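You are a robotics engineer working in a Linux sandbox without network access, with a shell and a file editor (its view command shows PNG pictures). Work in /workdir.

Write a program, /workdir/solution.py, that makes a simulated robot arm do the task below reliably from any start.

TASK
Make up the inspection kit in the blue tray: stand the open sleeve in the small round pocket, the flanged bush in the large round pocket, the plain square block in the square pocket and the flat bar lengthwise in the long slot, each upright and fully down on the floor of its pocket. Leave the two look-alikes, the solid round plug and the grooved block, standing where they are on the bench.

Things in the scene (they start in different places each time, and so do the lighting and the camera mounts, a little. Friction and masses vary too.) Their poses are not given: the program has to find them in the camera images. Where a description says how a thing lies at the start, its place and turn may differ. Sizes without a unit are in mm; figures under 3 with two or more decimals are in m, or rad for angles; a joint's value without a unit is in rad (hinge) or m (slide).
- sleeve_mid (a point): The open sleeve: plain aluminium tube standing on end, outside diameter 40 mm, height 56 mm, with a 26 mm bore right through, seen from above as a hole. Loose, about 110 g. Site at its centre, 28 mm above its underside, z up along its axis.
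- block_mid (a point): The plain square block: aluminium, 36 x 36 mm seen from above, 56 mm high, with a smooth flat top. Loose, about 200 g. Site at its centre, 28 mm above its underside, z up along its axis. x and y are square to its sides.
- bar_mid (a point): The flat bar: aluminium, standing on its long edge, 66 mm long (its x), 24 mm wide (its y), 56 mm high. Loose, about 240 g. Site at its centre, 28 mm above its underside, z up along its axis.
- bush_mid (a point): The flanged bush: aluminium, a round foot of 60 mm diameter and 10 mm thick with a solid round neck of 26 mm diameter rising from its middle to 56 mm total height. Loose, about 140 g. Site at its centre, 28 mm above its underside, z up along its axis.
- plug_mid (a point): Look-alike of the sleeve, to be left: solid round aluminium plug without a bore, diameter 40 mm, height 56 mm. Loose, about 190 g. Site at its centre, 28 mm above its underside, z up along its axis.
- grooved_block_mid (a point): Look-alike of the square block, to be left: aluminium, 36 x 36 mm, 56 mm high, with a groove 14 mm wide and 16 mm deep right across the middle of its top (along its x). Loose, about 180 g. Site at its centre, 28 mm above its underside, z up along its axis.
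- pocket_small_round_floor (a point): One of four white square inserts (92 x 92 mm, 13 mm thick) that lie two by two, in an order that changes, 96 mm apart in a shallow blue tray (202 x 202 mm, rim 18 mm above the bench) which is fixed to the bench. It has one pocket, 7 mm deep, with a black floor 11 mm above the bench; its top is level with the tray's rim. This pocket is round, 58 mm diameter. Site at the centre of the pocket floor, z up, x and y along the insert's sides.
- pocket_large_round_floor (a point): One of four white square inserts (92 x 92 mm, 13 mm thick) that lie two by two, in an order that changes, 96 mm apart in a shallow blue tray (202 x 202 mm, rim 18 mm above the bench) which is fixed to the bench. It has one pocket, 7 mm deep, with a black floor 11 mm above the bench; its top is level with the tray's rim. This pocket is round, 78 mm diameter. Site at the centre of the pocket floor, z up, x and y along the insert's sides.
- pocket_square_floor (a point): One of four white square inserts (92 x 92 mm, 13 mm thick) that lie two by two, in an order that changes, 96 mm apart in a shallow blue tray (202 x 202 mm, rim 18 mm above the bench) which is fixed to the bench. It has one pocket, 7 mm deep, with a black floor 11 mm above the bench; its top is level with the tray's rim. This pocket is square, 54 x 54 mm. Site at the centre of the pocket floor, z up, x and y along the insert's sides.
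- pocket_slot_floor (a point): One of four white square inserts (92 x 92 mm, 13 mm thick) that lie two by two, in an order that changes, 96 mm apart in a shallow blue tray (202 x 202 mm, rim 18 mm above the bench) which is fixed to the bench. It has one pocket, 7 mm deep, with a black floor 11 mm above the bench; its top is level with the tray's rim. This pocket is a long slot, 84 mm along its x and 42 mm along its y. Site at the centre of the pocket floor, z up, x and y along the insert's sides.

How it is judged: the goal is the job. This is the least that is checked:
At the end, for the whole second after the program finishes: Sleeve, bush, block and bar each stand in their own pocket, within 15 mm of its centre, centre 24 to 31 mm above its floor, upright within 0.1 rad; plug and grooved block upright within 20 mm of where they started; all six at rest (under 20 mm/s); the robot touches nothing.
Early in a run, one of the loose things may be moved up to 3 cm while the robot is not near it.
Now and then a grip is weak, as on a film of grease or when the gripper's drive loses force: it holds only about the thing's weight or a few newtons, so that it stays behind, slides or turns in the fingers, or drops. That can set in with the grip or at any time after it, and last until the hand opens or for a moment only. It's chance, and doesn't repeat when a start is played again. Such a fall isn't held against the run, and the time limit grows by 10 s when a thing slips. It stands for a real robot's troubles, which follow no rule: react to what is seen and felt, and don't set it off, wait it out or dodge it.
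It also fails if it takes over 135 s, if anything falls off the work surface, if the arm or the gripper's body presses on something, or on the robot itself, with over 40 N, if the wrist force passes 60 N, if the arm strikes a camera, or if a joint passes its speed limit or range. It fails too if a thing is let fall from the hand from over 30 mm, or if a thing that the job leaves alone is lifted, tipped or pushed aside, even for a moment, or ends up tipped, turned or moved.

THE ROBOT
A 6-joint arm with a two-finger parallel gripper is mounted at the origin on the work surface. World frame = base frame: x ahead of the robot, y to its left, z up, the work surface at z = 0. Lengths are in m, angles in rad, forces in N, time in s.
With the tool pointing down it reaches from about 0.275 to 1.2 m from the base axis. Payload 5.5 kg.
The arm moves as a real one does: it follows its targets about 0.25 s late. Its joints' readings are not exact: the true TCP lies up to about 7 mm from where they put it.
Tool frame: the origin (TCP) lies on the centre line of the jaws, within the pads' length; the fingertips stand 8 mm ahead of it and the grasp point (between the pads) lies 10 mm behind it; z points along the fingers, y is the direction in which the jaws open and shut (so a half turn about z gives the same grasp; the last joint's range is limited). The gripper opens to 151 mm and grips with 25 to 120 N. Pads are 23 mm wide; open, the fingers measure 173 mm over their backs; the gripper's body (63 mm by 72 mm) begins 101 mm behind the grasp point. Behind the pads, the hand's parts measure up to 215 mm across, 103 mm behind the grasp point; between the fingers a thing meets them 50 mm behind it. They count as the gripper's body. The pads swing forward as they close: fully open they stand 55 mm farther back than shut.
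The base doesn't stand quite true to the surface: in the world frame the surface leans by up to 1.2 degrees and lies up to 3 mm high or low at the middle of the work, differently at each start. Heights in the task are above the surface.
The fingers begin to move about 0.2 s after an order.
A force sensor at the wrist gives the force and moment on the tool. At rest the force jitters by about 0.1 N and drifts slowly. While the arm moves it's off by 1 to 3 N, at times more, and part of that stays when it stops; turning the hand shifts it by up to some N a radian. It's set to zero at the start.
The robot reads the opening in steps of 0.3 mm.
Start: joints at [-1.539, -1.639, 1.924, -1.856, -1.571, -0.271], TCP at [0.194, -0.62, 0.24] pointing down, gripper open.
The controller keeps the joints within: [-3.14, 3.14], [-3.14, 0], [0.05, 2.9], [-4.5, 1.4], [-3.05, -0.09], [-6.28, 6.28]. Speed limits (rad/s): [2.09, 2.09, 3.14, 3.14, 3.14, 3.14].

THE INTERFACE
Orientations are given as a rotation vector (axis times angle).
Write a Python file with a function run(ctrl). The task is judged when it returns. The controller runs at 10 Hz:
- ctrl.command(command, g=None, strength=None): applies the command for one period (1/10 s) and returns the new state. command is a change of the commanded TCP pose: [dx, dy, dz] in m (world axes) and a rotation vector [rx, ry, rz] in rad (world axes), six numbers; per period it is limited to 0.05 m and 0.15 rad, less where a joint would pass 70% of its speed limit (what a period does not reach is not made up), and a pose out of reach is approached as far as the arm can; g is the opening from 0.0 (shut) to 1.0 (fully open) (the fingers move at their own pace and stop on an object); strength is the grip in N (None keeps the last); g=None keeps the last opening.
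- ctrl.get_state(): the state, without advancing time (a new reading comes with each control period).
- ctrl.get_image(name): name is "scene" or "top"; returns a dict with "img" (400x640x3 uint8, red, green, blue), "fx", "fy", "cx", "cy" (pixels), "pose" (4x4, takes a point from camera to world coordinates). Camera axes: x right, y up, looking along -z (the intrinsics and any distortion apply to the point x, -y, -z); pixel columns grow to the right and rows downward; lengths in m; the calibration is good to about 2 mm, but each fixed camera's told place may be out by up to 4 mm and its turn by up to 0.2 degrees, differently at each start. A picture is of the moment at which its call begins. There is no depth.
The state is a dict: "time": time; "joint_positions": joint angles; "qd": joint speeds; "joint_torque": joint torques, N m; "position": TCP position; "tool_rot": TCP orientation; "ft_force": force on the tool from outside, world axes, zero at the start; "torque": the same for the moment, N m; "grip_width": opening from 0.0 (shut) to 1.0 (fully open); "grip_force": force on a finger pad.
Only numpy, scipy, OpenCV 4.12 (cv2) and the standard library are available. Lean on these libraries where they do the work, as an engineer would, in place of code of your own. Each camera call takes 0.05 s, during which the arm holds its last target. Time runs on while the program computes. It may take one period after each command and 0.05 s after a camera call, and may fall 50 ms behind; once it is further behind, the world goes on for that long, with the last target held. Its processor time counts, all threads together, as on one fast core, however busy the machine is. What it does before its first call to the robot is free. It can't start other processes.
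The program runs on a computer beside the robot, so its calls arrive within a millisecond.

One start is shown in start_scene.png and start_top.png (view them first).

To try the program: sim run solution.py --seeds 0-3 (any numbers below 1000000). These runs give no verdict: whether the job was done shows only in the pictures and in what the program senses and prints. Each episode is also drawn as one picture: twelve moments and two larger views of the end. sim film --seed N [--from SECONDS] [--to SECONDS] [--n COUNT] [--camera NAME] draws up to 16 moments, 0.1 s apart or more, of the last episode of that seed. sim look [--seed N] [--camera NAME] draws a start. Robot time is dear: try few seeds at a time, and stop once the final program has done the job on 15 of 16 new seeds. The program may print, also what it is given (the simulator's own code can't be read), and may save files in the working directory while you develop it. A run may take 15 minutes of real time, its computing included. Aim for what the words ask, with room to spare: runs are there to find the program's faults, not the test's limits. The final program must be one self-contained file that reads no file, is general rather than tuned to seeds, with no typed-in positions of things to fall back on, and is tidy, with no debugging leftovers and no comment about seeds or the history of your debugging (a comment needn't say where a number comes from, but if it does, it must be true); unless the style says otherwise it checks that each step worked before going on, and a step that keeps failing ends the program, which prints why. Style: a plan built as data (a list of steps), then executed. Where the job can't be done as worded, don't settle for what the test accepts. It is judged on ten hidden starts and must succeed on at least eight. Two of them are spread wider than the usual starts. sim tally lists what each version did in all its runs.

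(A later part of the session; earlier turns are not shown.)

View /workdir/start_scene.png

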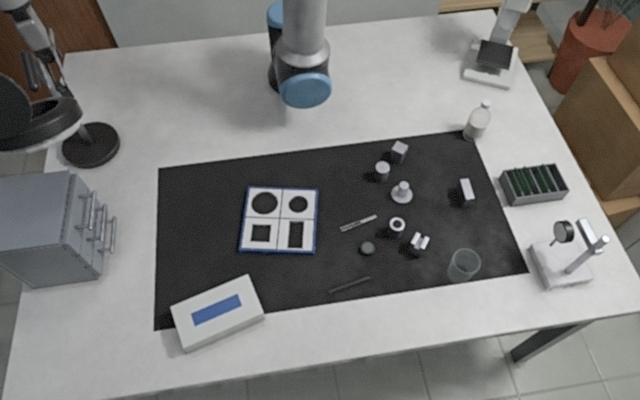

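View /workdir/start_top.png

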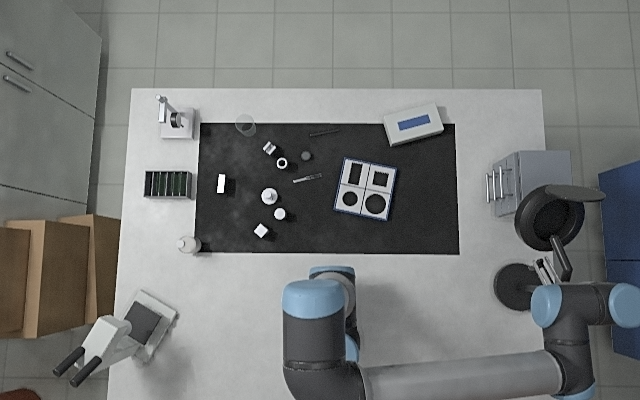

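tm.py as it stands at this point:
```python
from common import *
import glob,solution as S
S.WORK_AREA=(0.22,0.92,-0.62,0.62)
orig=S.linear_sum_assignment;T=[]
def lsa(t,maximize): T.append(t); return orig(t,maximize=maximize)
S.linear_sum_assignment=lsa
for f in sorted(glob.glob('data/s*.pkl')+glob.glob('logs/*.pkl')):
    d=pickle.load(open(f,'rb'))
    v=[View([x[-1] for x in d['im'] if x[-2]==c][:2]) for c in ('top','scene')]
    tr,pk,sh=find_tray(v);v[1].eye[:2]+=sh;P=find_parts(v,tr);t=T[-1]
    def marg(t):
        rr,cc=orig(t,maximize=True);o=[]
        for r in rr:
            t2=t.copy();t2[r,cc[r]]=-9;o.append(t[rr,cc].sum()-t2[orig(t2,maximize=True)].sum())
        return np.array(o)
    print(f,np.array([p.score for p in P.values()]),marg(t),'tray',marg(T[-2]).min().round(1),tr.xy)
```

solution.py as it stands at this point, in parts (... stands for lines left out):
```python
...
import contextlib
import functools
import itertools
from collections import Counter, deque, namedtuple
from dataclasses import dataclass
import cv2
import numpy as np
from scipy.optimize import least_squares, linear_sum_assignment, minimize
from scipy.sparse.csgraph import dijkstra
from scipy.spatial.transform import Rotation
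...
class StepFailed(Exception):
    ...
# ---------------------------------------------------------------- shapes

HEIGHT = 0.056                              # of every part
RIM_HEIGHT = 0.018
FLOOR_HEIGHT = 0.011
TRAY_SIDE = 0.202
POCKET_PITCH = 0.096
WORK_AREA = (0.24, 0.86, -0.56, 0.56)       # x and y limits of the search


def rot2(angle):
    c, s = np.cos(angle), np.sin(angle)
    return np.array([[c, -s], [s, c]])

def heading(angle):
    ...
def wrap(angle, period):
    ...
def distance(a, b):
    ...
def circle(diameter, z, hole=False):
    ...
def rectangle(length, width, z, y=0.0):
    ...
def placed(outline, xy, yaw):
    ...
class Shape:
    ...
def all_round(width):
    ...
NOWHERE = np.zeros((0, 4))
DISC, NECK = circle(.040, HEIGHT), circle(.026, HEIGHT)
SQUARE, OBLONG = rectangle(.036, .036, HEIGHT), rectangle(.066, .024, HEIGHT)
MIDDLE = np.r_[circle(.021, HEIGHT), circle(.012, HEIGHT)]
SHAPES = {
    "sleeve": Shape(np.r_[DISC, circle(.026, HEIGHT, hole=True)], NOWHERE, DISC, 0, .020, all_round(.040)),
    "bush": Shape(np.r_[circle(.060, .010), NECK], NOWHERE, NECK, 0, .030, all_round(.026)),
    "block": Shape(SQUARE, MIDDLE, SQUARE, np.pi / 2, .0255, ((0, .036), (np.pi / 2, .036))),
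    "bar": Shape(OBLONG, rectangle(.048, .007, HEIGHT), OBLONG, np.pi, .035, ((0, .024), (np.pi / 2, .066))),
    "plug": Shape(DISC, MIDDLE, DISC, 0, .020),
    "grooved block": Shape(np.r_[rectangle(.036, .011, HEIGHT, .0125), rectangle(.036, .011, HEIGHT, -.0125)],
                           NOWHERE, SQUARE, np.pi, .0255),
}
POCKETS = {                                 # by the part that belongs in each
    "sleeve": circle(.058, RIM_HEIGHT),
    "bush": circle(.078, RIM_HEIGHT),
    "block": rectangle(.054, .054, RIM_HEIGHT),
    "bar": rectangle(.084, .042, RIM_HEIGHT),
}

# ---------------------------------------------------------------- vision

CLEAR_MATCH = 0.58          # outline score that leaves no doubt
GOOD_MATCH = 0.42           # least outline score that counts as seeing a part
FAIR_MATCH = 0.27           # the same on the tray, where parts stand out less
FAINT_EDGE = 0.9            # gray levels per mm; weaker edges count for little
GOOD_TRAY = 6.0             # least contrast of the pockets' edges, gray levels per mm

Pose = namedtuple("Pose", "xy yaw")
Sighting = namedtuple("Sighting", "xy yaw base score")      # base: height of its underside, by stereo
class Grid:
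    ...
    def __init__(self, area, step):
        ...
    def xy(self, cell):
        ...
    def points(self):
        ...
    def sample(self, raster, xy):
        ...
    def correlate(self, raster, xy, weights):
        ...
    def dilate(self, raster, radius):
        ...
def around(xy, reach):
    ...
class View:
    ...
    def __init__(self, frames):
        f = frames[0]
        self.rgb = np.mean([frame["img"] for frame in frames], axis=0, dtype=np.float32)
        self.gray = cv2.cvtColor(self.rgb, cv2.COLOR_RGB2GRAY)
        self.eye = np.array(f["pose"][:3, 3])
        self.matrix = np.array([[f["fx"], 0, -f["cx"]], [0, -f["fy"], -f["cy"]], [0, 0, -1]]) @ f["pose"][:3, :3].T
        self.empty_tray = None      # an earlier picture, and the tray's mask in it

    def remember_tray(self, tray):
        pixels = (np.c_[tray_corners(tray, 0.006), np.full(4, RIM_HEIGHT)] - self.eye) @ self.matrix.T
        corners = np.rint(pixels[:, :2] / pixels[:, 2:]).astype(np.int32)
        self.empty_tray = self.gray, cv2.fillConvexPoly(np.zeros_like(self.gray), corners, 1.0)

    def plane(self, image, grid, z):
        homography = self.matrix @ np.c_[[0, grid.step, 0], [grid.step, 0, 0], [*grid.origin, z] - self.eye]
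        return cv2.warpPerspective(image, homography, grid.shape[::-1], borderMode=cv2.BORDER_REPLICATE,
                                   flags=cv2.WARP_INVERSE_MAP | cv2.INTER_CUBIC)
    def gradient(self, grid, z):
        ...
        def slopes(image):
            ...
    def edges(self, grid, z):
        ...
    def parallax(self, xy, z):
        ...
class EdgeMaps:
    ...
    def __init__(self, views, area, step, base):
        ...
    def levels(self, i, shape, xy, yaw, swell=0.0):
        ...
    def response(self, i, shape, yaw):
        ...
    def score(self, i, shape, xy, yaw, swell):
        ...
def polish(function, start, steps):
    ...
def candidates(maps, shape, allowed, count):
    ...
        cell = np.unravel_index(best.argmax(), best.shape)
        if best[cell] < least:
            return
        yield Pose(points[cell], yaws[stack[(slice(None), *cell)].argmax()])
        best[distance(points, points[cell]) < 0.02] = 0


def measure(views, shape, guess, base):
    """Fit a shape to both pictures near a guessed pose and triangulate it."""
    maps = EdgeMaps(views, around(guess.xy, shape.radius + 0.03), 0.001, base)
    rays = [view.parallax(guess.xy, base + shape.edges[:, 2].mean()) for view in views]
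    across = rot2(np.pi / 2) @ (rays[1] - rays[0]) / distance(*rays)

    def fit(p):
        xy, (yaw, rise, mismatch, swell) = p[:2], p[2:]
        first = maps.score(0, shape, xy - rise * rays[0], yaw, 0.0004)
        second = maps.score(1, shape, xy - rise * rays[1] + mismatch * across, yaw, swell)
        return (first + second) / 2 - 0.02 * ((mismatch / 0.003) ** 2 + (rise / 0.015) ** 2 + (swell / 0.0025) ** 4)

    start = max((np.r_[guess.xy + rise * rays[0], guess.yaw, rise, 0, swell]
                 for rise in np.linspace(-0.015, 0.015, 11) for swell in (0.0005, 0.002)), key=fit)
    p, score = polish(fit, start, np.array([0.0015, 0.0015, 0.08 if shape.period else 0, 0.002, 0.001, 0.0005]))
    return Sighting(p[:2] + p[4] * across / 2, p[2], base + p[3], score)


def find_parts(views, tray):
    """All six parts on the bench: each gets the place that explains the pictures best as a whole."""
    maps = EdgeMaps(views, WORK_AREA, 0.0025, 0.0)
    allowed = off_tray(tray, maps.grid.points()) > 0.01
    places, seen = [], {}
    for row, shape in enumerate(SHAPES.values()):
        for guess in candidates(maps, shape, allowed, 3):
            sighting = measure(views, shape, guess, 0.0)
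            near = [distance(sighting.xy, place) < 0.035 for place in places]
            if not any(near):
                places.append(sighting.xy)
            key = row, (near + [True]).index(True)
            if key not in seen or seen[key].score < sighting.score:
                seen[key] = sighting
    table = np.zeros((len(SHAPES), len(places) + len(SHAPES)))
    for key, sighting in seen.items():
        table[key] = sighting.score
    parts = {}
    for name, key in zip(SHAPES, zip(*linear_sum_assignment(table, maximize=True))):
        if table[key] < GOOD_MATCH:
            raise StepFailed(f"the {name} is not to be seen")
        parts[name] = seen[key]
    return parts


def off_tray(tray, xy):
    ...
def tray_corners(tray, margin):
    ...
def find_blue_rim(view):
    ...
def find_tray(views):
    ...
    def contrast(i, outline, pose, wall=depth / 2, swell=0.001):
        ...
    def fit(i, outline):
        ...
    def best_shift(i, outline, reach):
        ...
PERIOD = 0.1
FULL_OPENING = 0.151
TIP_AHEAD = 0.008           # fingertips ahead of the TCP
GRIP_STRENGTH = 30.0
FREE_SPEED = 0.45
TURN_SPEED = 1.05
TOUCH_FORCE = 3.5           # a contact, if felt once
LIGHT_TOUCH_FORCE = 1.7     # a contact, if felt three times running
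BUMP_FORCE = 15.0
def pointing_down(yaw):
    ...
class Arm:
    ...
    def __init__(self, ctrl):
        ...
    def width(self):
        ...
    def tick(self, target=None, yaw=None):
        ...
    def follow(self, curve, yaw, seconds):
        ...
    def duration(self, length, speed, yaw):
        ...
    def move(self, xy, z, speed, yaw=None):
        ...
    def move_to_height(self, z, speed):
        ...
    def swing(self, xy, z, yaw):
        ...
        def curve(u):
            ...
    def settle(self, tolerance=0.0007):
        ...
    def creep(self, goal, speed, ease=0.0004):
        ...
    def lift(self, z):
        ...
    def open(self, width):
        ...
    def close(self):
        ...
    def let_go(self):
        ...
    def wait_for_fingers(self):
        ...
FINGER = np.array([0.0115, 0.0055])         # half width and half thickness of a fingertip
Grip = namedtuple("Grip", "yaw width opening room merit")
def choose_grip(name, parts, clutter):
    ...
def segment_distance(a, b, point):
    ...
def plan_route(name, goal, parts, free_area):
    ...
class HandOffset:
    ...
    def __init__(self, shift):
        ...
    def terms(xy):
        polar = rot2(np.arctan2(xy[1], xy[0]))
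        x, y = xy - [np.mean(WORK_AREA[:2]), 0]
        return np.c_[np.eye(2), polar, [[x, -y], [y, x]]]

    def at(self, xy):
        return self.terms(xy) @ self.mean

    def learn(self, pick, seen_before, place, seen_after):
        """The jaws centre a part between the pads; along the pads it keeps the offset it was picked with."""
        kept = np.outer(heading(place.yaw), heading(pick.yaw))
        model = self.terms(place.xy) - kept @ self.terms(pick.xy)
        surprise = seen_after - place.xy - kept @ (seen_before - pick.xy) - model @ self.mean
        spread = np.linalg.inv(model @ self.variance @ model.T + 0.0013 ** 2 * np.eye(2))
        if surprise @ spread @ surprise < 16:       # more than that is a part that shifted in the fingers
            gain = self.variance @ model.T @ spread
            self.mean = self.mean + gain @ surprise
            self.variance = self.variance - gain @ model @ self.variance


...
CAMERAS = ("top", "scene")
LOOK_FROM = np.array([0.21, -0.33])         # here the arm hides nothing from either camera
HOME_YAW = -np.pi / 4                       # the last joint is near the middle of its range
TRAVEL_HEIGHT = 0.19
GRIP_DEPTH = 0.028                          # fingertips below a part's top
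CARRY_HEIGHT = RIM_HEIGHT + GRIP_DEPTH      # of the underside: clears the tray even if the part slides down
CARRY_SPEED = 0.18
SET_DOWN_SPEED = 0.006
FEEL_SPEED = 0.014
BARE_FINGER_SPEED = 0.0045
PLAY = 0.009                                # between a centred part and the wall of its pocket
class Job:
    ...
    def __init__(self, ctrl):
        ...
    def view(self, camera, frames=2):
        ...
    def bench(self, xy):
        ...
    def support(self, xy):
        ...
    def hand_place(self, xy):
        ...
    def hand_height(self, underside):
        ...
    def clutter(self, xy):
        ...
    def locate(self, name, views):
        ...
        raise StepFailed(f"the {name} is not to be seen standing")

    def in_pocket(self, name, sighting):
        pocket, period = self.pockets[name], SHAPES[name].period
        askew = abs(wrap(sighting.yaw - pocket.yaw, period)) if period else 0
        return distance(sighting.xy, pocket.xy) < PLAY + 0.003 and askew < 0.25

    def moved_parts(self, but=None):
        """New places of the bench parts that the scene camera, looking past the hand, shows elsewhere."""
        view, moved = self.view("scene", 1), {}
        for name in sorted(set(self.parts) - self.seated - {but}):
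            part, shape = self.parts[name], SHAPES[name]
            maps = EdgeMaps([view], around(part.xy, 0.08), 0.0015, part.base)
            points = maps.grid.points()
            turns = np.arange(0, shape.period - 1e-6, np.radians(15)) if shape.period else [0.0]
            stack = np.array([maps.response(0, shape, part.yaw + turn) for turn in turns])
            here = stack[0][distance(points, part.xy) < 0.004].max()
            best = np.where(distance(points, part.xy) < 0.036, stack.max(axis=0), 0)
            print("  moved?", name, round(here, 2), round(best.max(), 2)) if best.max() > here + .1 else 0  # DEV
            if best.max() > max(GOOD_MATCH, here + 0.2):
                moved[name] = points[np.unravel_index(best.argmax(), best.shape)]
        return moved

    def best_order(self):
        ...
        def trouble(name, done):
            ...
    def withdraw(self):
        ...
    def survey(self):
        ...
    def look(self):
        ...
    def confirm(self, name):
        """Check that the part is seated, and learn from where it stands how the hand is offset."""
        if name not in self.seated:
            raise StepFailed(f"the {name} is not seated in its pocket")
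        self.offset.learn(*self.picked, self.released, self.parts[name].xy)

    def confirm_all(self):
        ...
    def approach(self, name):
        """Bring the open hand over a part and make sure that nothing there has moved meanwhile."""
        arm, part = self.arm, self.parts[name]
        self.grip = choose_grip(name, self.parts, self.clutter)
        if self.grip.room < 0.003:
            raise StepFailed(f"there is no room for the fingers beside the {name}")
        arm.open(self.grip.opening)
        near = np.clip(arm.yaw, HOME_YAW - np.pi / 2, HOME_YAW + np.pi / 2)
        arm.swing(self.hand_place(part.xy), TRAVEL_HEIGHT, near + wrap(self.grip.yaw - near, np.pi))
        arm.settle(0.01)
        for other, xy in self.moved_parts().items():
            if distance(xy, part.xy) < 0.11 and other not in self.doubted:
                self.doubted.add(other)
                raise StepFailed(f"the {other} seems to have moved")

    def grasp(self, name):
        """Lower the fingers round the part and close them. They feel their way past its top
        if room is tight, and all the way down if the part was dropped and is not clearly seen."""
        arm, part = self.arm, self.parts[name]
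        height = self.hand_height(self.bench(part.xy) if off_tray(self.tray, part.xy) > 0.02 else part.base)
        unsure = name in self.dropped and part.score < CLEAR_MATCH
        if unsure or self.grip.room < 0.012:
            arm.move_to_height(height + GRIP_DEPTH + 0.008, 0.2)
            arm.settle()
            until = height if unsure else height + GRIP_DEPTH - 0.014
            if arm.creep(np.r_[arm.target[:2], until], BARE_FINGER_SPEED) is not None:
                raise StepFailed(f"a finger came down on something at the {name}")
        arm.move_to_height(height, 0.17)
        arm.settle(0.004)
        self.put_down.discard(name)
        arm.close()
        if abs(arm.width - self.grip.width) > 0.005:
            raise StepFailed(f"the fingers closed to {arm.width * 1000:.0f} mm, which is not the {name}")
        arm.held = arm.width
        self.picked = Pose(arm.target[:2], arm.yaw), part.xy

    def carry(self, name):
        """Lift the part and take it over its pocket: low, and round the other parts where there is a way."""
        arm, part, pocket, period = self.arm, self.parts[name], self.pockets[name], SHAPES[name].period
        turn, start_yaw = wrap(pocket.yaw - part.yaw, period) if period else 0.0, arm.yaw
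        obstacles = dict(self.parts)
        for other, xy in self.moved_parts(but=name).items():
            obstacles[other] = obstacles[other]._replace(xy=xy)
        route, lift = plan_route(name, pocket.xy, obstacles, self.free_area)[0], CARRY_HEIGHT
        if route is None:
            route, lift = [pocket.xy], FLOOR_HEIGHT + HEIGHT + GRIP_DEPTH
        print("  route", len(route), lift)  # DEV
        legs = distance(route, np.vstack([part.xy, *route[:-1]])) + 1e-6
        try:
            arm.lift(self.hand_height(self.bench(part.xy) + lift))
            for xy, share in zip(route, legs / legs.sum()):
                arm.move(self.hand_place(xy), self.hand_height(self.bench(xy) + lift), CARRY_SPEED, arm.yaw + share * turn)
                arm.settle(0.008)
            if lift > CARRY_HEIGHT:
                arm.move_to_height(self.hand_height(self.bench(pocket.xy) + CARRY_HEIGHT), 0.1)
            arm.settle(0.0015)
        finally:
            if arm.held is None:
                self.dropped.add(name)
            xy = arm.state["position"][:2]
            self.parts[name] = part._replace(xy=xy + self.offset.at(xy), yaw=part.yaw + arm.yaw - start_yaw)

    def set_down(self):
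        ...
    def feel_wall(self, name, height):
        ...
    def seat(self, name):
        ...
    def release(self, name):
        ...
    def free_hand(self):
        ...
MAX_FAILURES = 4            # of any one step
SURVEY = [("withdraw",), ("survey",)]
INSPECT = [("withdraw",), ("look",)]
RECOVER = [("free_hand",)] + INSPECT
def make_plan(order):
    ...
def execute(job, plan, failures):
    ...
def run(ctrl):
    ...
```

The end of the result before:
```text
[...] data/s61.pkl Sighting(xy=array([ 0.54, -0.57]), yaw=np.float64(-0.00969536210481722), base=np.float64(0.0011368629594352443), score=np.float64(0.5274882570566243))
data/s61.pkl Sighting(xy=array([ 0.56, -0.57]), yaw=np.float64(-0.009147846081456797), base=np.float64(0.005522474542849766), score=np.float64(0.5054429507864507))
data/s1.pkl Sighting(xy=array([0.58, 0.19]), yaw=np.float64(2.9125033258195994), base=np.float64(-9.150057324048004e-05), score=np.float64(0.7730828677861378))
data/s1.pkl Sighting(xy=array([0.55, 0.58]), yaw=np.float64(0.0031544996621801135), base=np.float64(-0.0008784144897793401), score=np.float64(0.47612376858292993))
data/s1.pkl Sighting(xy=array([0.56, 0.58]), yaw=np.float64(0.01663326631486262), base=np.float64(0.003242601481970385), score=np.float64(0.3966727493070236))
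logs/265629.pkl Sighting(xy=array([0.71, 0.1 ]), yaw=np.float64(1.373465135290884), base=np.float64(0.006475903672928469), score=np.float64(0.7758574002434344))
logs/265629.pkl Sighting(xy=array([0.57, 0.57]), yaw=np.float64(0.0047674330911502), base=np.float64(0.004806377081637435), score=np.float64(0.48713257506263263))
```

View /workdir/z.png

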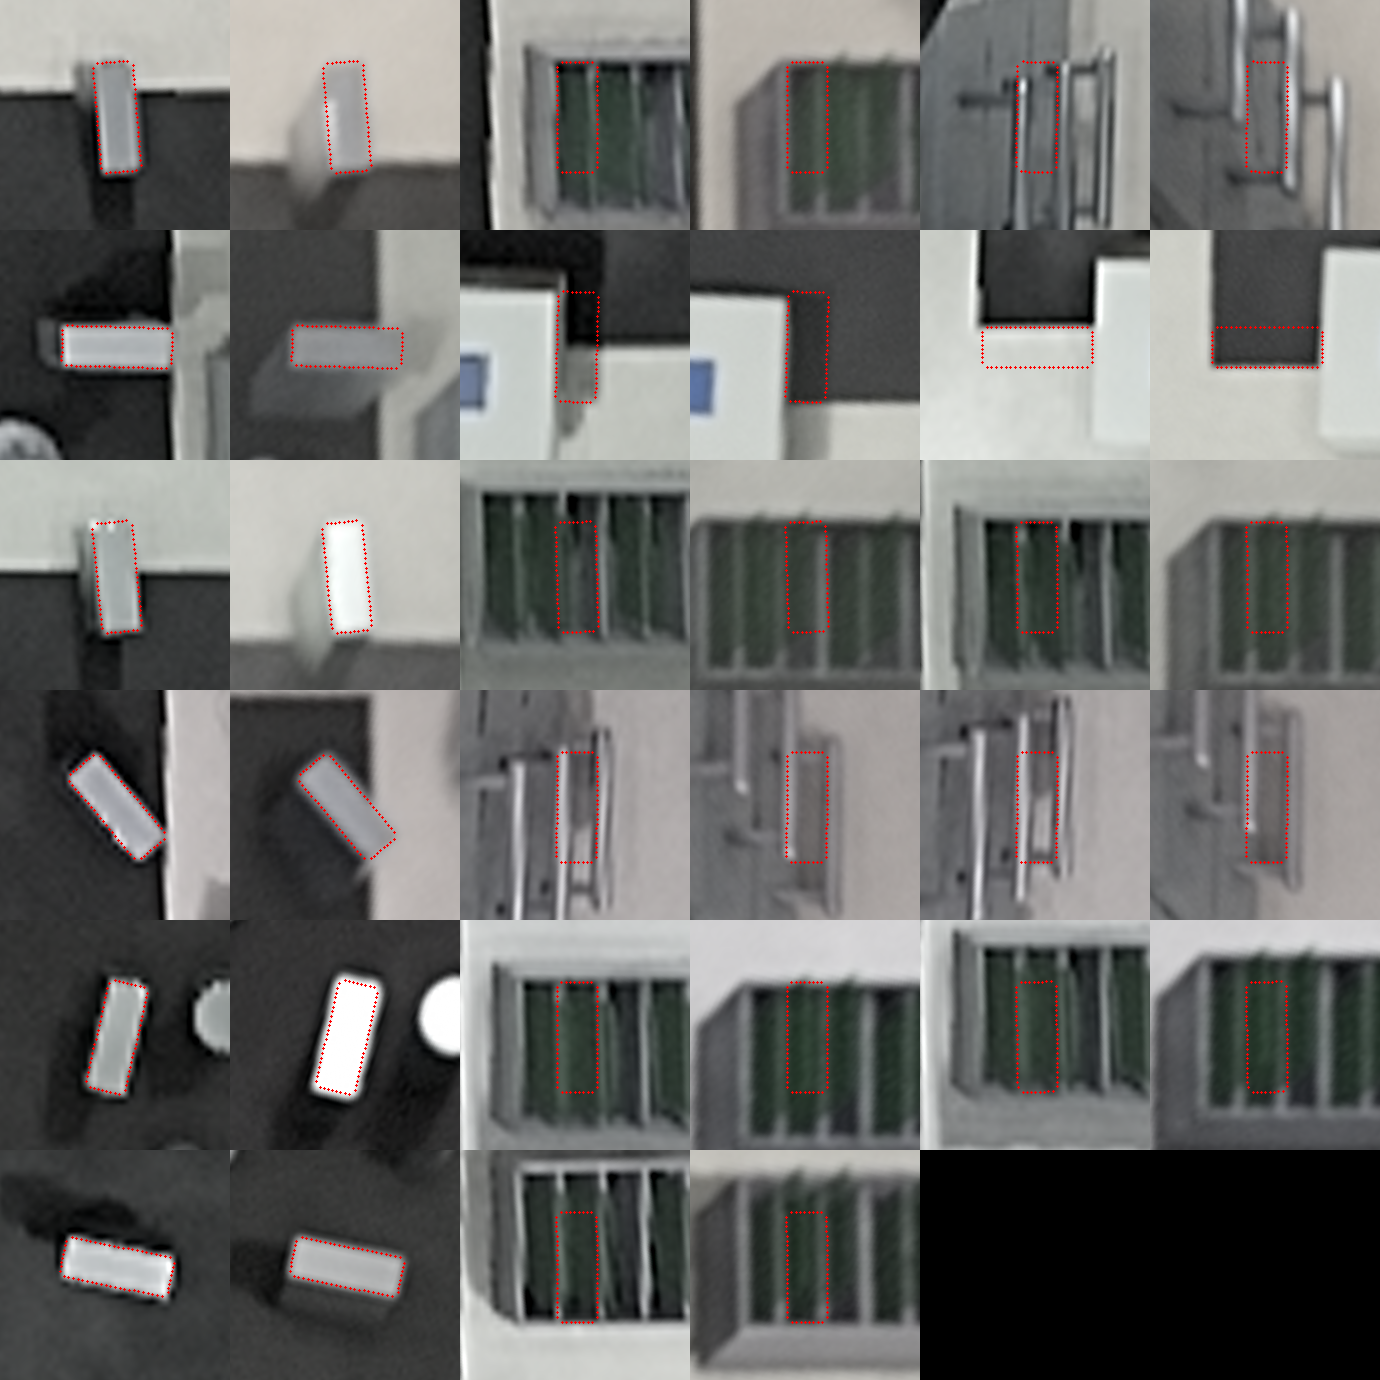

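```bash
cd /workdir; python3 - <<'E'
import re
s=open('solution.py').read()
def rep(a,b):
    global s
    assert s.count(a)==1,(s.count(a),a); s=s.replace(a,b)
def cut(a,b,new):
    global s
    i=s.index(a);j=s.index(b,i) if b else len(s); s=s[:i]+new+s[j:]
s=''.join(l for l in s.splitlines(True) if '# DEV' not in l)
rep("(0.24, 0.86, -0.56, 0.56)","(0.23, 0.89, -0.55, 0.55)")
rep('''        self.empty_tray = None ''','''        self.dark = np.percentile(self.plane(self.gray, Grid(WORK_AREA, 0.01), 0), 25)     # gray of the mat
        self.empty_tray = None ''')
rep('''    def remember_tray(self, tray):
        pixels = (np.c_[tray_corners(tray, 0.006), np.full(4, RIM_HEIGHT)] - self.eye) @ self.matrix.T
        corners = np.rint(pixels[:, :2] / pixels[:, 2:]).astype(np.int32)
''','''    def pixels(self, xy, z):
        rays = (np.c_[xy, np.broadcast_to(z, len(xy))] - self.eye) @ self.matrix.T
        return np.rint(rays[:, :2] / rays[:, 2:]).astype(np.int32)

    def brightness(self, outline, base):
        """Gray just inside an outline, as a multiple of the mat's."""
        columns, rows = self.pixels(outline[:, :2] - 0.0035 * heading(outline[:, 3]), base + outline[:, 2]).T
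        return np.median(self.gray.take(np.ravel_multi_index((rows, columns), self.gray.shape, mode="clip"))) / self.dark

    def remember_tray(self, tray):
        corners = self.pixels(tray_corners(tray, 0.006), RIM_HEIGHT)
''')
rep('''    return Sighting(p[:2] + p[4] * across / 2, p[2], base + p[3], score)''','''    xy, yaw, base = p[:2] + p[4] * across / 2, p[2], base + p[3]
    shine = min(view.brightness(placed(shape.edges, xy, yaw), base) for view in views)
    SH.append((score,shine)) # DEV
    return Sighting(xy, yaw, base, score * np.interp(shine, (1.1, 1.5), (0.5, 1)))      # aluminium tops are bright''')
rep("def measure(","SH=[] # DEV\ndef measure(")
rep("candidates(maps, shape, allowed, 3):\n            sighting","candidates(maps, shape, allowed, 4):\n            sighting")
cut("GOOD_MATCH =","\nFAIR","GOOD_MATCH = 0.35           # least score that counts as seeing a part")
rep('''    def learn(self''','''    def doubt(self, xy, direction):
        """Standard deviation of the offset at a place, along a direction."""
        terms = direction @ self.terms(xy)
        return np.sqrt(terms @ self.variance @ terms)

    def learn(self''')
rep('''        if unsure or self.grip.room < 0.012:''','''        needed = 0.002 + 3 * self.offset.doubt(part.xy, heading(arm.yaw + np.pi / 2))
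        if unsure or self.grip.room < min(needed, 0.015):''')
rep("< PLAY + 0.003 and askew","< PLAY + 0.004 and askew")
rep('''        """New places of the bench parts that the scene camera, looking past the hand, shows elsewhere."""''','''        """New places of the parts that the scene camera, looking past the hand, shows elsewhere.
        The part `expected`, which the hand does not hide, also counts as moved if it is just not there."""''')
rep("def moved_parts(self, but=None):","def moved_parts(self, names, expected=None):")
rep("for name in sorted(set(self.parts) - self.seated - {but}):","for name in sorted(names - self.seated):")
rep("if best.max() > max(GOOD_MATCH, here + 0.2):","if best.max() > max(GOOD_MATCH, here + 0.2) or (name == expected and here < 0.2):")
rep("self.moved_parts().items()","self.moved_parts(set(self.parts), expected=name).items()")
rep("self.moved_parts(but=name)","self.moved_parts(set(self.parts) - {name})")
rep('''        self.offset.learn(*self.picked, self.released, self.parts[name].xy)
''','''        self.offset.learn(*self.picked, self.released, self.parts[name].xy)
        print(f"The {name} is seated, {1000 * distance(self.parts[name].xy, self.pockets[name].xy):.0f} mm off centre.")
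''')
open('solution.py','w').write(s)
E
sed -i '/^S.WORK_AREA/d' tm.py; cat >> tm.py <<'E'
A=np.array(S.SH);print('shine of good fits',np.sort(A[A[:,0]>.55,1])[:12]);S.SH.clear()
for f in sorted(glob.glob('logs/*.pkl')):
    d,im,tr,pk,views=load(f);v=views(len(im)-4)
    for n in pk:
        maps=EdgeMaps(v,around(pk[n].xy,.09),.002,.011)
        for g in candidates(maps,SHAPES[n],distance(maps.grid.points(),pk[n].xy)<.014,1): measure(v,SHAPES[n],g,.011)
print('in tray',np.sort(np.array(S.SH),0)[:6].T)
E
python3 tm.py; sed -i '/# DEV/d' solution.py; cat solution.py
```

```text
data/s0.pkl [0.81 0.65 0.8  0.84 0.81 0.75] [0.81 0.65 0.8  0.84 0.81 0.75] tray 23.8 [ 0.46 -0.16]
data/s1.pkl [0.64 0.64 0.79 0.77 0.79 0.63] [0.64 0.64 0.79 0.77 0.79 0.31] tray 25.2 [ 0.57 -0.13]
data/s14.pkl [0.76 0.66 0.77 0.68 0.75 0.64] [0.76 0.66 0.77 0.68 0.75 0.64] tray 21.1 [ 0.53 -0.13]
data/s18.pkl [0.79 0.63 0.76 0.54 0.81 0.64] [0.79 0.63 0.76 0.33 0.81 0.64] tray 24.5 [ 0.62 -0.22]
data/s2.pkl [0.56 0.61 0.81 0.79 0.81 0.74] [0.56 0.61 0.81 0.79 0.81 0.74] tray 21.2 [ 0.48 -0.32]
data/s20.pkl [0.77 0.64 0.78 0.83 0.8  0.71] [0.77 0.64 0.31 0.83 0.8  0.71] tray 19.4 [ 0.59 -0.25]
data/s28.pkl [0.82 0.67 0.78 0.61 0.77 0.74] [0.82 0.67 0.31 0.36 0.6  0.74] tray 23.8 [ 0.48 -0.07]
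data/s29.pkl [0.84 0.61 0.74 0.76 0.79 0.77] [0.84 0.61 0.36 0.76 0.7  0.77] tray 21.1 [ 0.51 -0.19]
data/s34.pkl [0.73 0.66 0.79 0.8  0.81 0.73] [0.73 0.66 0.79 0.8  0.81 0.73] tray 20.0 [ 0.55 -0.13]
data/s35.pkl [0.71 0.69 0.82 0.82 0.83 0.78] [0.71 0.69 0.82 0.82 0.83 0.78] tray 19.7 [ 0.48 -0.22]
data/s39.pkl [0.81 0.52 0.76 0.78 0.81 0.68] [0.81 0.52 0.76 0.78 0.81 0.68] tray 25.1 [ 0.56 -0.26]
data/s4.pkl [0.82 0.66 0.6  0.73 0.79 0.72] [0.82 0.66 0.6  0.73 0.79 0.72] tray 23.7 [ 0.51 -0.29]
data/s46.pkl [0.77 0.65 0.82 0.61 0.83 0.78] [0.77 0.65 0.82 0.18 0.83 0.78] tray 19.6 [ 0.56 -0.22]
data/s48.pkl [0.78 0.62 0.76 0.8  0.8  0.6 ] [0.78 0.62 0.43 0.8  0.8  0.26] tray 20.7 [ 0.47 -0.12]
data/s58.pkl [0.79 0.65 0.79 0.77 0.81 0.65] [0.79 0.65 0.79 0.77 0.81 0.65] tray 19.4 [ 0.49 -0.07]
data/s6.pkl [0.82 0.66 0.81 0.82 0.8  0.75] [0.82 0.66 0.81 0.82 0.8  0.75] tray 20.8 [ 0.45 -0.19]
data/s61.pkl [0.78 0.65 0.8  0.72 0.82 0.68] [0.78 0.65 0.8  0.21 0.82 0.68] tray 23.1 [ 0.48 -0.18]
data/s62.pkl [0.82 0.6  0.8  0.81 0.76 0.74] [0.82 0.6  0.8  0.81 0.76 0.74] tray 19.0 [ 0.5  -0.15]
logs/257594.pkl [0.84 0.66 0.85 0.81 0.78 0.67] [0.84 0.66 0.85 0.81 0.78 0.67] tray 25.4 [ 0.56 -0.18]
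logs/265629.pkl [0.79 0.65 0.77 0.78 0.77 0.66] [0.79 0.65 0.77 0.78 0.77 0.34] tray 24.5 [ 0.48 -0.2 ]
logs/269741.pkl [0.72 0.64 0.78 0.69 0.78 0.74] [0.72 0.64 0.78 0.69 0.78 0.74] tray 23.4 [ 0.56 -0.17]
logs/279520.pkl [0.5  0.58 0.79 0.75 0.78 0.7 ] [0.5  0.58 0.79 0.75 0.76 0.7 ] tray 24.8 [ 0.48 -0.32]
logs/285228.pkl [0.79 0.67 0.79 0.8  0.82 0.82] [0.79 0.67 0.79 0.8  0.82 0.82] tray 21.8 [ 0.49 -0.07]
logs/291302.pkl [0.81 0.64 0.8  0.84 0.81 0.75] [0.81 0.64 0.8  0.84 0.81 0.75] tray 24.3 [ 0.46 -0.16]
logs/295963.pkl [0.79 0.67 0.58 0.75 0.81 0.71] [0.79 0.67 0.58 0.75 0.81 0.3 ] tray 22.7 [ 0.51 -0.29]
logs/303267.pkl [0.64 0.64 0.78 0.77 0.78 0.63] [0.64 0.64 0.78 0.77 0.78 0.37] tray 23.2 [ 0.57 -0.13]
logs/306177.pkl [0.76 0.6  0.77 0.78 0.78 0.72] [0.76 0.6  0.33 0.59 0.78 0.34] tray 24.5 [ 0.63 -0.13]
logs/318191.pkl [0.58 0.63 0.71 0.8  0.79 0.62] [0.58 0.63 0.71 0.8  0.79 0.62] tray 21.2 [ 0.51 -0.09]
logs/334078.pkl [0.8  0.6  0.72 0.8  0.8  0.58] [0.8  0.6  0.72 0.8  0.8  0.2 ] tray 20.1 [ 0.57 -0.26]
logs/336281.pkl [0.74 0.67 0.82 0.81 0.8  0.75] [0.74 0.67 0.82 0.81 0.8  0.75] tray 22.8 [ 0.45 -0.19]
shine of good fits [1.73 1.78 1.9  1.91 1.98 2.17 2.18 2.21 2.28 2.31 2.4  2.41]
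in tray [[0.2  0.37 0.38 0.39 0.39 0.4 ]
 [2.01 2.14 2.27 2.38 2.42 2.48]]
"""Make up the inspection kit: stand four parts in their pockets and leave the two look-alikes.

Parts and pockets are found by matching their outlines in both cameras. The job is a list of
steps (see make_plan) that execute() works through; every step checks its own result.
"""
import contextlib
import functools
import itertools
from collections import Counter, deque, namedtuple
from dataclasses import dataclass

import cv2
import numpy as np
from scipy.optimize import least_squares, linear_sum_assignment, minimize
from scipy.sparse.csgraph import dijkstra
from scipy.spatial.transform import Rotation

cv2.setNumThreads(1)


class StepFailed(Exception):
    """A step found that it did not have its effect."""


# ---------------------------------------------------------------- shapes

HEIGHT = 0.056                              # of every part
RIM_HEIGHT = 0.018
FLOOR_HEIGHT = 0.011
TRAY_SIDE = 0.202
POCKET_PITCH = 0.096
WORK_AREA = (0.23, 0.89, -0.55, 0.55)       # x and y limits of the search


def rot2(angle):
    c, s = np.cos(angle), np.sin(angle)
    return np.array([[c, -s], [s, c]])


def heading(angle):
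    return np.stack([np.cos(angle), np.sin(angle)], axis=-1)


def wrap(angle, period):
    return (angle + period / 2) % period - period / 2


def distance(a, b):
    return np.linalg.norm(np.subtract(a, b), axis=-1)


def circle(diameter, z, hole=False):
    """Outline samples, one row each: x, y, z and the direction that leads off the face."""
    a = np.linspace(0, 2 * np.pi, int(np.pi * diameter / 0.003), endpoint=False)
    return np.c_[diameter / 2 * heading(a), np.full_like(a, z), a + np.pi * hole]


def rectangle(length, width, z, y=0.0):
    rows = []
    for side, (out, along) in enumerate([(length, width), (width, length)] * 2):
        t = np.linspace(-1, 1, max(2, int(along / 0.003))) * (along / 2 - 0.003)
        xy = np.c_[np.full_like(t, out / 2), t] @ rot2(side * np.pi / 2).T + [0, y]
        rows.append(np.c_[xy, np.full_like(t, z), np.full_like(t, side * np.pi / 2)])
    return np.vstack(rows)


def placed(outline, xy, yaw):
    return np.c_[outline[:, :2] @ rot2(yaw).T + xy, outline[:, 2], outline[:, 3] + yaw]


@dataclass(frozen=True)
class Shape:
    edges: np.ndarray       # outlines of the faces that look up
    plain: np.ndarray       # places on those faces that show no edge
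    body: np.ndarray        # outline of what a finger can meet
    period: float           # turn after which it looks the same; 0 if round
    radius: float           # of the footprint
    grips: tuple = ()       # (turn of the hand against the part, width between the pads)


def all_round(width):
    return tuple((turn, width) for turn in np.radians(np.arange(0, 180, 15)))


NOWHERE = np.zeros((0, 4))
DISC, NECK = circle(.040, HEIGHT), circle(.026, HEIGHT)
SQUARE, OBLONG = rectangle(.036, .036, HEIGHT), rectangle(.066, .024, HEIGHT)
MIDDLE = np.r_[circle(.021, HEIGHT), circle(.012, HEIGHT)]
SHAPES = {
    "sleeve": Shape(np.r_[DISC, circle(.026, HEIGHT, hole=True)], NOWHERE, DISC, 0, .020, all_round(.040)),
    "bush": Shape(np.r_[circle(.060, .010), NECK], NOWHERE, NECK, 0, .030, all_round(.026)),
    "block": Shape(SQUARE, MIDDLE, SQUARE, np.pi / 2, .0255, ((0, .036), (np.pi / 2, .036))),
    "bar": Shape(OBLONG, rectangle(.048, .007, HEIGHT), OBLONG, np.pi, .035, ((0, .024), (np.pi / 2, .066))),
    "plug": Shape(DISC, MIDDLE, DISC, 0, .020),
    "grooved block": Shape(np.r_[rectangle(.036, .011, HEIGHT, .0125), rectangle(.036, .011, HEIGHT, -.0125)],
                           NOWHERE, SQUARE, np.pi, .0255),
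}
POCKETS = {                                 # by the part that belongs in each
    "sleeve": circle(.058, RIM_HEIGHT),
    "bush": circle(.078, RIM_HEIGHT),
    "block": rectangle(.054, .054, RIM_HEIGHT),
    "bar": rectangle(.084, .042, RIM_HEIGHT),
}

# ---------------------------------------------------------------- vision

CLEAR_MATCH = 0.58          # outline score that leaves no doubt
GOOD_MATCH = 0.35           # least score that counts as seeing a part
FAIR_MATCH = 0.27           # the same on the tray, where parts stand out less
FAINT_EDGE = 0.9            # gray levels per mm; weaker edges count for little
GOOD_TRAY = 6.0             # least contrast of the pockets' edges, gray levels per mm

Pose = namedtuple("Pose", "xy yaw")
Sighting = namedtuple("Sighting", "xy yaw base score")      # base: height of its underside, by stereo


class Grid:
    """A raster over the bench: rows run along x, columns along y."""

    def __init__(self, area, step):
        self.origin, self.step = np.array([area[0], area[2]]), step
        self.shape = (int((area[1] - area[0]) / step) + 1, int((area[3] - area[2]) / step) + 1)

    def xy(self, cell):
        return self.origin + self.step * np.asarray(cell)

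    def points(self):
        return self.xy(np.moveaxis(np.indices(self.shape), 0, -1))

    def sample(self, raster, xy):
        cells = ((xy - self.origin) / self.step)[None, :, ::-1]
        return cv2.remap(raster, np.ascontiguousarray(cells, np.float32), None, cv2.INTER_LINEAR)[0]

    def correlate(self, raster, xy, weights):
        """At every cell, the weighted sum of the raster at the offsets xy."""
        half = int(np.abs(xy).max() / self.step) + 2
        kernel = np.zeros((2 * half + 1, 2 * half + 1) + raster.shape[2:], np.float32)
        np.add.at(kernel, tuple(np.rint(xy / self.step).astype(int).T + half), weights)
        padded = cv2.copyMakeBorder(raster, *[half] * 4, cv2.BORDER_CONSTANT)
        return cv2.matchTemplate(padded, kernel, cv2.TM_CCORR)

    def dilate(self, raster, radius):
        return cv2.dilate(raster, cv2.getStructuringElement(cv2.MORPH_ELLIPSE, (2 * round(radius / self.step) + 1,) * 2))


def around(xy, reach):
    return xy[0] - reach, xy[0] + reach, xy[1] - reach, xy[1] + reach


class View:
    """One camera's picture, to be resampled on level planes over the bench."""

    def __init__(self, frames):
        f = frames[0]
        self.rgb = np.mean([frame["img"] for frame in frames], axis=0, dtype=np.float32)
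        self.gray = cv2.cvtColor(self.rgb, cv2.COLOR_RGB2GRAY)
        self.eye = np.array(f["pose"][:3, 3])
        self.matrix = np.array([[f["fx"], 0, -f["cx"]], [0, -f["fy"], -f["cy"]], [0, 0, -1]]) @ f["pose"][:3, :3].T
        self.dark = np.percentile(self.plane(self.gray, Grid(WORK_AREA, 0.01), 0), 25)     # gray of the mat
        self.empty_tray = None      # an earlier picture, and the tray's mask in it

    def pixels(self, xy, z):
        rays = (np.c_[xy, np.broadcast_to(z, len(xy))] - self.eye) @ self.matrix.T
        return np.rint(rays[:, :2] / rays[:, 2:]).astype(np.int32)

    def brightness(self, outline, base):
        """Gray just inside an outline, as a multiple of the mat's."""
        columns, rows = self.pixels(outline[:, :2] - 0.0035 * heading(outline[:, 3]), base + outline[:, 2]).T
        return np.median(self.gray.take(np.ravel_multi_index((rows, columns), self.gray.shape, mode="clip"))) / self.dark

    def remember_tray(self, tray):
        corners = self.pixels(tray_corners(tray, 0.006), RIM_HEIGHT)
        self.empty_tray = self.gray, cv2.fillConvexPoly(np.zeros_like(self.gray), corners, 1.0)

    def plane(self, image, grid, z):
        homography = self.matrix @ np.c_[[0, grid.step, 0], [grid.step, 0, 0], [*grid.origin, z] - self.eye]
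        return cv2.warpPerspective(image, homography, grid.shape[::-1], borderMode=cv2.BORDER_REPLICATE,
                                   flags=cv2.WARP_INVERSE_MAP | cv2.INTER_CUBIC)

    def gradient(self, grid, z):
        """Gray levels per mm along x and y, without the edges of the empty tray once that is known."""
        def slopes(image):
            flat = cv2.GaussianBlur(self.plane(image, grid, z), None, 0.0015 / grid.step)
            return np.array([cv2.Sobel(flat, -1, 0, 1), cv2.Sobel(flat, -1, 1, 0)]) * np.float32(0.001 / (8 * grid.step))

        now = slopes(self.gray)
        if self.empty_tray is None:
            return now
        change = now - slopes(self.empty_tray[0]) * self.plane(self.empty_tray[1], grid, z)
        return np.where(np.hypot(*now) < np.hypot(*change), now, change)

    def edges(self, grid, z):
        """Contrast-normalised edges, blind to which side is brighter: cos and sin of the
        doubled direction, and the strength relative to the wider neighbourhood."""
        gx, gy = self.gradient(grid, z)
        power, noise = gx * gx + gy * gy, FAINT_EDGE ** 2
        near = grid.dilate(power, 0.004) + noise
        wide = cv2.dilate(power, np.ones((int(0.024 / grid.step) | 1,) * 2, np.uint8)) + noise
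        return cv2.merge([(gx * gx - gy * gy) / near, 2 * gx * gy / near, np.sqrt(power / wide)])

    def parallax(self, xy, z):
        """How far a point's place on the plane z moves per metre that the plane is raised."""
        return (self.eye[:2] - xy) / (self.eye[2] - z)


class EdgeMaps:
    """The cameras' edges over an area, for matching things whose underside is at height `base`."""

    def __init__(self, views, area, step, base):
        self.views, self.grid, self.base, self.cache = views, Grid(area, step), base, {}

    def levels(self, i, shape, xy, yaw, swell=0.0):
        """For each height in the shape: view i's edges there, the sample places and their weights.
        Glare makes bright faces look larger by `swell`."""
        count = len(shape.edges)
        points = placed(np.concatenate([shape.edges, shape.plain]), xy, yaw)
        points[:count, :2] += swell * heading(points[:count, 3])
        weights = np.zeros((len(points), 3))
        weights[:count, :2] = heading(2 * points[:count, 3]) / count
        weights[count:, 2] = -0.5 / max(len(shape.plain), 1)
        for z in set(points[:, 2]):
            if (i, z) not in self.cache:
                self.cache[i, z] = self.views[i].edges(self.grid, self.base + z)
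            level = points[:, 2] == z
            yield self.cache[i, z], points[level, :2], weights[level]

    def response(self, i, shape, yaw):
        return sum(self.grid.correlate(*level) for level in self.levels(i, shape, (0, 0), yaw, 0.0007))

    def score(self, i, shape, xy, yaw, swell):
        return sum(np.vdot(self.grid.sample(edges, places), weights)
                   for edges, places, weights in self.levels(i, shape, xy, yaw, swell))


def polish(function, start, steps):
    """Local maximum of a function and its value."""
    simplex = np.vstack([np.zeros(len(steps)), np.eye(len(steps))])
    best = minimize(lambda u: -function(start + u * steps), simplex[0], method="Nelder-Mead",
                    options=dict(initial_simplex=simplex, xatol=0.15, fatol=2e-3, maxfev=160))
    return start + best.x * steps, -best.fun


def candidates(maps, shape, allowed, count):
    """The best few rough poses of a shape within a mask. The cameras may disagree a little."""
    yaws = np.arange(0, shape.period - 1e-6, np.radians(15)) if shape.period else [0.0]
    stack = np.array([maps.response(0, shape, yaw) + maps.grid.dilate(maps.response(1, shape, yaw), 0.007)
                      for yaw in yaws])
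    best, points = np.where(allowed, stack.max(axis=0), 0), maps.grid.points()
    least = 0.7 * max(best.max(), 0.1)
    for _ in range(count):
        cell = np.unravel_index(best.argmax(), best.shape)
        if best[cell] < least:
            return
        yield Pose(points[cell], yaws[stack[(slice(None), *cell)].argmax()])
        best[distance(points, points[cell]) < 0.02] = 0


def measure(views, shape, guess, base):
    """Fit a shape to both pictures near a guessed pose and triangulate it."""
    maps = EdgeMaps(views, around(guess.xy, shape.radius + 0.03), 0.001, base)
    rays = [view.parallax(guess.xy, base + shape.edges[:, 2].mean()) for view in views]
< truncated lines 295-648 >
...s that they have

    # ------------------------------------------------------------ knowledge

    def view(self, camera, frames=2):
        view = View([self.ctrl.get_image(camera) for _ in range(frames)])
        if camera in self.first_views:
            view.eye, view.empty_tray = self.first_views[camera].eye, self.first_views[camera].empty_tray
        return view

    def bench(self, xy):
        """Height of the bench by stereo, which puts it at zero under the tray."""
        return float(self.slope @ (xy - self.tray.xy))

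    def support(self, xy):
        """Height of the lowest thing that a part at xy can stand on."""
        return self.bench(xy) + (FLOOR_HEIGHT if off_tray(self.tray, xy) < 0 else 0)

    def hand_place(self, xy):
        return xy - self.offset.at(xy)

    def hand_height(self, underside):
        """TCP height at which the fingers hold a part that has its underside at a stereo height."""
        return underside + self.level + HEIGHT - GRIP_DEPTH + TIP_AHEAD

    def clutter(self, xy):
        """From 0 on bare bench to 1 where the first picture showed any edge."""
        return self.grid.sample(self.busy, xy)

    def locate(self, name, views):
        """Find a part again, searching ever farther from where it was last known to be."""
        shape, last = SHAPES[name], self.parts[name]
        found = measure(views, shape, last, self.support(last.xy))
        if found.score > 0.85 * last.score and distance(found.xy, last.xy) < 0.002:
            return found
        self.doubted.discard(name)
        for reach in (0.09, 0.25):
            maps = EdgeMaps(views, around(last.xy, reach), 0.002, self.support(last.xy))
            allowed = np.all([distance(maps.grid.points(), part.xy) > 0.03
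                              for other, part in self.parts.items() if other != name], axis=0)
            sightings = [measure(views, shape, guess, self.support(guess.xy))
                         for guess in candidates(maps, shape, allowed, 3)]
            found = max(sightings + [found], key=lambda sighting: sighting.score)
            if found.score > (FAIR_MATCH if off_tray(self.tray, found.xy) < 0 else GOOD_MATCH):
                return found
        raise StepFailed(f"the {name} is not to be seen standing")

    def in_pocket(self, name, sighting):
        pocket, period = self.pockets[name], SHAPES[name].period
        askew = abs(wrap(sighting.yaw - pocket.yaw, period)) if period else 0
        return distance(sighting.xy, pocket.xy) < PLAY + 0.004 and askew < 0.25

    def moved_parts(self, names, expected=None):
        """New places of the parts that the scene camera, looking past the hand, shows elsewhere.
        The part `expected`, which the hand does not hide, also counts as moved if it is just not there."""
        view, moved = self.view("scene", 1), {}
        for name in sorted(names - self.seated):
            part, shape = self.parts[name], SHAPES[name]
            maps = EdgeMaps([view], around(part.xy, 0.08), 0.0015, part.base)
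            points = maps.grid.points()
            turns = np.arange(0, shape.period - 1e-6, np.radians(15)) if shape.period else [0.0]
            stack = np.array([maps.response(0, shape, part.yaw + turn) for turn in turns])
            here = stack[0][distance(points, part.xy) < 0.004].max()
            best = np.where(distance(points, part.xy) < 0.036, stack.max(axis=0), 0)
            if best.max() > max(GOOD_MATCH, here + 0.2) or (name == expected and here < 0.2):
                moved[name] = points[np.unravel_index(best.argmax(), best.shape)]
        return moved

    def best_order(self):
        """The order of the parts still to be placed that gives the easiest grips and routes.
        A part astray on the tray goes first, and tight grips late, when the hand's offset is better known."""
        @functools.cache
        def trouble(name, done):
            parts = {n: self.pockets[n] if n in done else part for n, part in self.parts.items()}
            route = min(plan_route(name, self.pockets[name].xy, parts, self.free_area)[1], 2.0)
            squeeze = max(0, 0.016 - choose_grip(name, parts, self.clutter).room)
            astray = off_tray(self.tray, parts[name].xy) < 0
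            return route + 200 * squeeze / (1 + len(done)) + 10 * astray * len(done)

        return min(itertools.permutations(sorted(set(self.pockets) - self.seated)),
                   key=lambda order: sum(trouble(name, frozenset(order[:i])) for i, name in enumerate(order)))

    # ------------------------------------------------------------ looking

    def withdraw(self):
        """Take the empty hand up and out of the cameras' view."""
        arm = self.arm
        if arm.target[2] < TRAVEL_HEIGHT - 0.05:
            arm.move_to_height(TRAVEL_HEIGHT - 0.05, 0.25)
        arm.swing(LOOK_FROM, TRAVEL_HEIGHT, arm.yaw + np.clip(HOME_YAW - arm.yaw, -0.8, 0.8))
        arm.settle(0.03)

    def survey(self):
        """Find the tray, the parts and the lean of the bench."""
        views = [self.view(camera) for camera in CAMERAS]
        self.tray, self.pockets, shift = find_tray(views)
        views[1].eye[:2] += shift
        self.parts = find_parts(views, self.tray)
        places = np.array([part.xy for part in self.parts.values()])
        bases = np.array([part.base for part in self.parts.values()])
        self.slope = least_squares(lambda slope: np.r_[(places - self.tray.xy) @ slope - bases, 0.04 * slope],
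                                   np.zeros(2), loss="soft_l1", f_scale=0.001).x
        self.level = -self.bench((places.mean(axis=0) + self.tray.xy) / 2)      # the middle of the work is near z = 0
        self.offset = HandOffset(0.5 * shift)       # the truth is likely between the two cameras
        self.free_area = cv2.convexHull(np.r_[places, tray_corners(self.tray, 0)].astype(np.float32))
        self.grid = Grid(WORK_AREA, 0.003)
        self.busy = self.grid.dilate(np.clip(np.hypot(*views[0].gradient(self.grid, 0.03)) - 0.8, 0, 1), 0.006)
        for view in views:
            view.remember_tray(self.tray)
        self.first_views = dict(zip(CAMERAS, views))

    def look(self):
        """Bring all parts' poses up to date and note which are seated."""
        views = [self.view(camera) for camera in CAMERAS]
        for name in self.parts:
            self.parts[name] = self.locate(name, views)
        self.seated = {name for name in self.put_down if self.in_pocket(name, self.parts[name])}

    def confirm(self, name):
        """Check that the part is seated, and learn from where it stands how the hand is offset."""
        if name not in self.seated:
            raise StepFailed(f"the {name} is not seated in its pocket")
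        self.offset.learn(*self.picked, self.released, self.parts[name].xy)
        print(f"The {name} is seated, {1000 * distance(self.parts[name].xy, self.pockets[name].xy):.0f} mm off centre.")

    def confirm_all(self):
        missing = sorted(set(self.pockets) - self.seated)
        if missing:
            raise StepFailed(f"not seated: {', '.join(missing)}")

    # ------------------------------------------------------------ handling

    def approach(self, name):
        """Bring the open hand over a part and make sure that nothing there has moved meanwhile."""
        arm, part = self.arm, self.parts[name]
        self.grip = choose_grip(name, self.parts, self.clutter)
        if self.grip.room < 0.003:
            raise StepFailed(f"there is no room for the fingers beside the {name}")
        arm.open(self.grip.opening)
        near = np.clip(arm.yaw, HOME_YAW - np.pi / 2, HOME_YAW + np.pi / 2)
        arm.swing(self.hand_place(part.xy), TRAVEL_HEIGHT, near + wrap(self.grip.yaw - near, np.pi))
        arm.settle(0.01)
        for other, xy in self.moved_parts(set(self.parts), expected=name).items():
            if distance(xy, part.xy) < 0.11 and other not in self.doubted:
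                self.doubted.add(other)
                raise StepFailed(f"the {other} seems to have moved")

    def grasp(self, name):
        """Lower the fingers round the part and close them. They feel their way past its top
        if room is tight, and all the way down if the part was dropped and is not clearly seen."""
        arm, part = self.arm, self.parts[name]
        height = self.hand_height(self.bench(part.xy) if off_tray(self.tray, part.xy) > 0.02 else part.base)
        unsure = name in self.dropped and part.score < CLEAR_MATCH
        needed = 0.002 + 3 * self.offset.doubt(part.xy, heading(arm.yaw + np.pi / 2))
        if unsure or self.grip.room < min(needed, 0.015):
            arm.move_to_height(height + GRIP_DEPTH + 0.008, 0.2)
            arm.settle()
            until = height if unsure else height + GRIP_DEPTH - 0.014
            if arm.creep(np.r_[arm.target[:2], until], BARE_FINGER_SPEED) is not None:
                raise StepFailed(f"a finger came down on something at the {name}")
        arm.move_to_height(height, 0.17)
        arm.settle(0.004)
        self.put_down.discard(name)
        arm.close()
        if abs(arm.width - self.grip.width) > 0.005:
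            raise StepFailed(f"the fingers closed to {arm.width * 1000:.0f} mm, which is not the {name}")
        arm.held = arm.width
        self.picked = Pose(arm.target[:2], arm.yaw), part.xy

    def carry(self, name):
        """Lift the part and take it over its pocket: low, and round the other parts where there is a way."""
        arm, part, pocket, period = self.arm, self.parts[name], self.pockets[name], SHAPES[name].period
        turn, start_yaw = wrap(pocket.yaw - part.yaw, period) if period else 0.0, arm.yaw
        obstacles = dict(self.parts)
        for other, xy in self.moved_parts(set(self.parts) - {name}).items():
            obstacles[other] = obstacles[other]._replace(xy=xy)
        route, lift = plan_route(name, pocket.xy, obstacles, self.free_area)[0], CARRY_HEIGHT
        if route is None:
            route, lift = [pocket.xy], FLOOR_HEIGHT + HEIGHT + GRIP_DEPTH
        legs = distance(route, np.vstack([part.xy, *route[:-1]])) + 1e-6
        try:
            arm.lift(self.hand_height(self.bench(part.xy) + lift))
            for xy, share in zip(route, legs / legs.sum()):
                arm.move(self.hand_place(xy), self.hand_height(self.bench(xy) + lift), CARRY_SPEED, arm.yaw + share * turn)
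                arm.settle(0.008)
            if lift > CARRY_HEIGHT:
                arm.move_to_height(self.hand_height(self.bench(pocket.xy) + CARRY_HEIGHT), 0.1)
            arm.settle(0.0015)
        finally:
            if arm.held is None:
                self.dropped.add(name)
            xy = arm.state["position"][:2]
            self.parts[name] = part._replace(xy=xy + self.offset.at(xy), yaw=part.yaw + arm.yaw - start_yaw)

    def set_down(self):
        """Lower the held part until it stands, and return the hand's height there."""
        arm = self.arm
        lowest = min(arm.target[2], self.hand_height(self.support(arm.target[:2])) - 0.009)
        contact = arm.creep(np.r_[arm.target[:2], lowest], SET_DOWN_SPEED)
        if contact is None:
            raise StepFailed("the part met no firm floor")
        return contact[2]

    def feel_wall(self, name, height):
        """Move the part sideways just clear of what it stood on. If that meets a wall it is
        inside the pocket, and is moved back to the middle."""
        arm = self.arm
        outward = np.r_[heading(arm.yaw + np.pi / 2), 0]
        outward *= np.copysign(1, outward[:2] @ (self.pockets[name].xy - self.tray.xy))
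        start = np.r_[arm.target[:2], height + 0.0018]
        arm.tick(start)
        arm.settle(0.001)
        wall = arm.creep(start + (2 * PLAY + 0.003) * outward, FEEL_SPEED, ease=0.002)
        if wall is None:
            return False
        middle = np.r_[wall[:2], start[2]] - PLAY * outward
        other_wall = arm.creep(middle, FEEL_SPEED, ease=0.001)
        if other_wall is not None:
            arm.move((wall + other_wall)[:2] / 2, start[2], FEEL_SPEED)
        return True

    def seat(self, name):
        """Stand the part on the floor of its pocket. If it lands on the rim, try a ring of places around."""
        arm, level = self.arm, np.inf
        ring = 0.010 * heading(arm.yaw + np.radians([90, 270, 30, 210, 150, 330]))
        for spot in arm.target[:2] + np.r_[[[0, 0]], ring]:
            if np.isfinite(level):
                arm.tick(np.r_[arm.target[:2], level + 0.0025])
                arm.move(spot, level + 0.0025, 0.04)
                arm.settle(0.002)
            height = self.set_down()
            if height < level - (RIM_HEIGHT - FLOOR_HEIGHT) / 2:
                level = height
                if self.feel_wall(name, level) and self.set_down() < level + 0.002:
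                    return
        raise StepFailed(f"the {name} does not go into its pocket")

    def release(self, name):
        arm = self.arm
        arm.let_go()
        if arm.width < self.grip.width + 0.015:
            raise StepFailed(f"the fingers did not let go of the {name}")
        self.put_down.add(name)
        self.released = Pose(arm.state["position"][:2], arm.yaw)

    def free_hand(self):
        """After a failure: set down a part that is still held, and open the fingers."""
        if self.arm.held is not None:
            with contextlib.suppress(StepFailed):
                self.set_down()
        if self.arm.opening == 0:
            self.arm.let_go()


# ---------------------------------------------------------------- the plan

MAX_FAILURES = 4            # of any one step

SURVEY = [("withdraw",), ("survey",)]
INSPECT = [("withdraw",), ("look",)]
RECOVER = [("free_hand",)] + INSPECT


def make_plan(order):
    """The steps, each (action, arguments...), that put the given parts in their pockets."""
    plan = []
    for name in order:
        plan += [(action, name) for action in ("approach", "grasp", "carry", "seat", "release")]
        plan += INSPECT + [("confirm", name)]
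    return plan + [("confirm_all",)]


def execute(job, plan, failures):
    """Work through a plan. If a step fails, count that, say why and return False."""
    for step in plan:
        try:
            getattr(job, step[0])(*step[1:])
        except StepFailed as failure:
            failures[step] += 1
            print(f"{job.arm.state['time']:.1f} s, {' '.join(step)}: {failure}")
            return False
    return True


def run(ctrl):
    job, failures = Job(ctrl), Counter()
    while max(failures.values(), default=0) < MAX_FAILURES:
        if (execute(job, RECOVER if job.parts else SURVEY, failures)
                and execute(job, make_plan(job.best_order()), failures)):
            print(f"The kit is complete after {job.arm.state['time']:.1f} s.")
            return
    print(f"Giving up: the step '{' '.join(max(failures, key=failures.get))}' failed {MAX_FAILURES} times.")
    execute(job, [("free_hand",), ("withdraw",)], failures)
```

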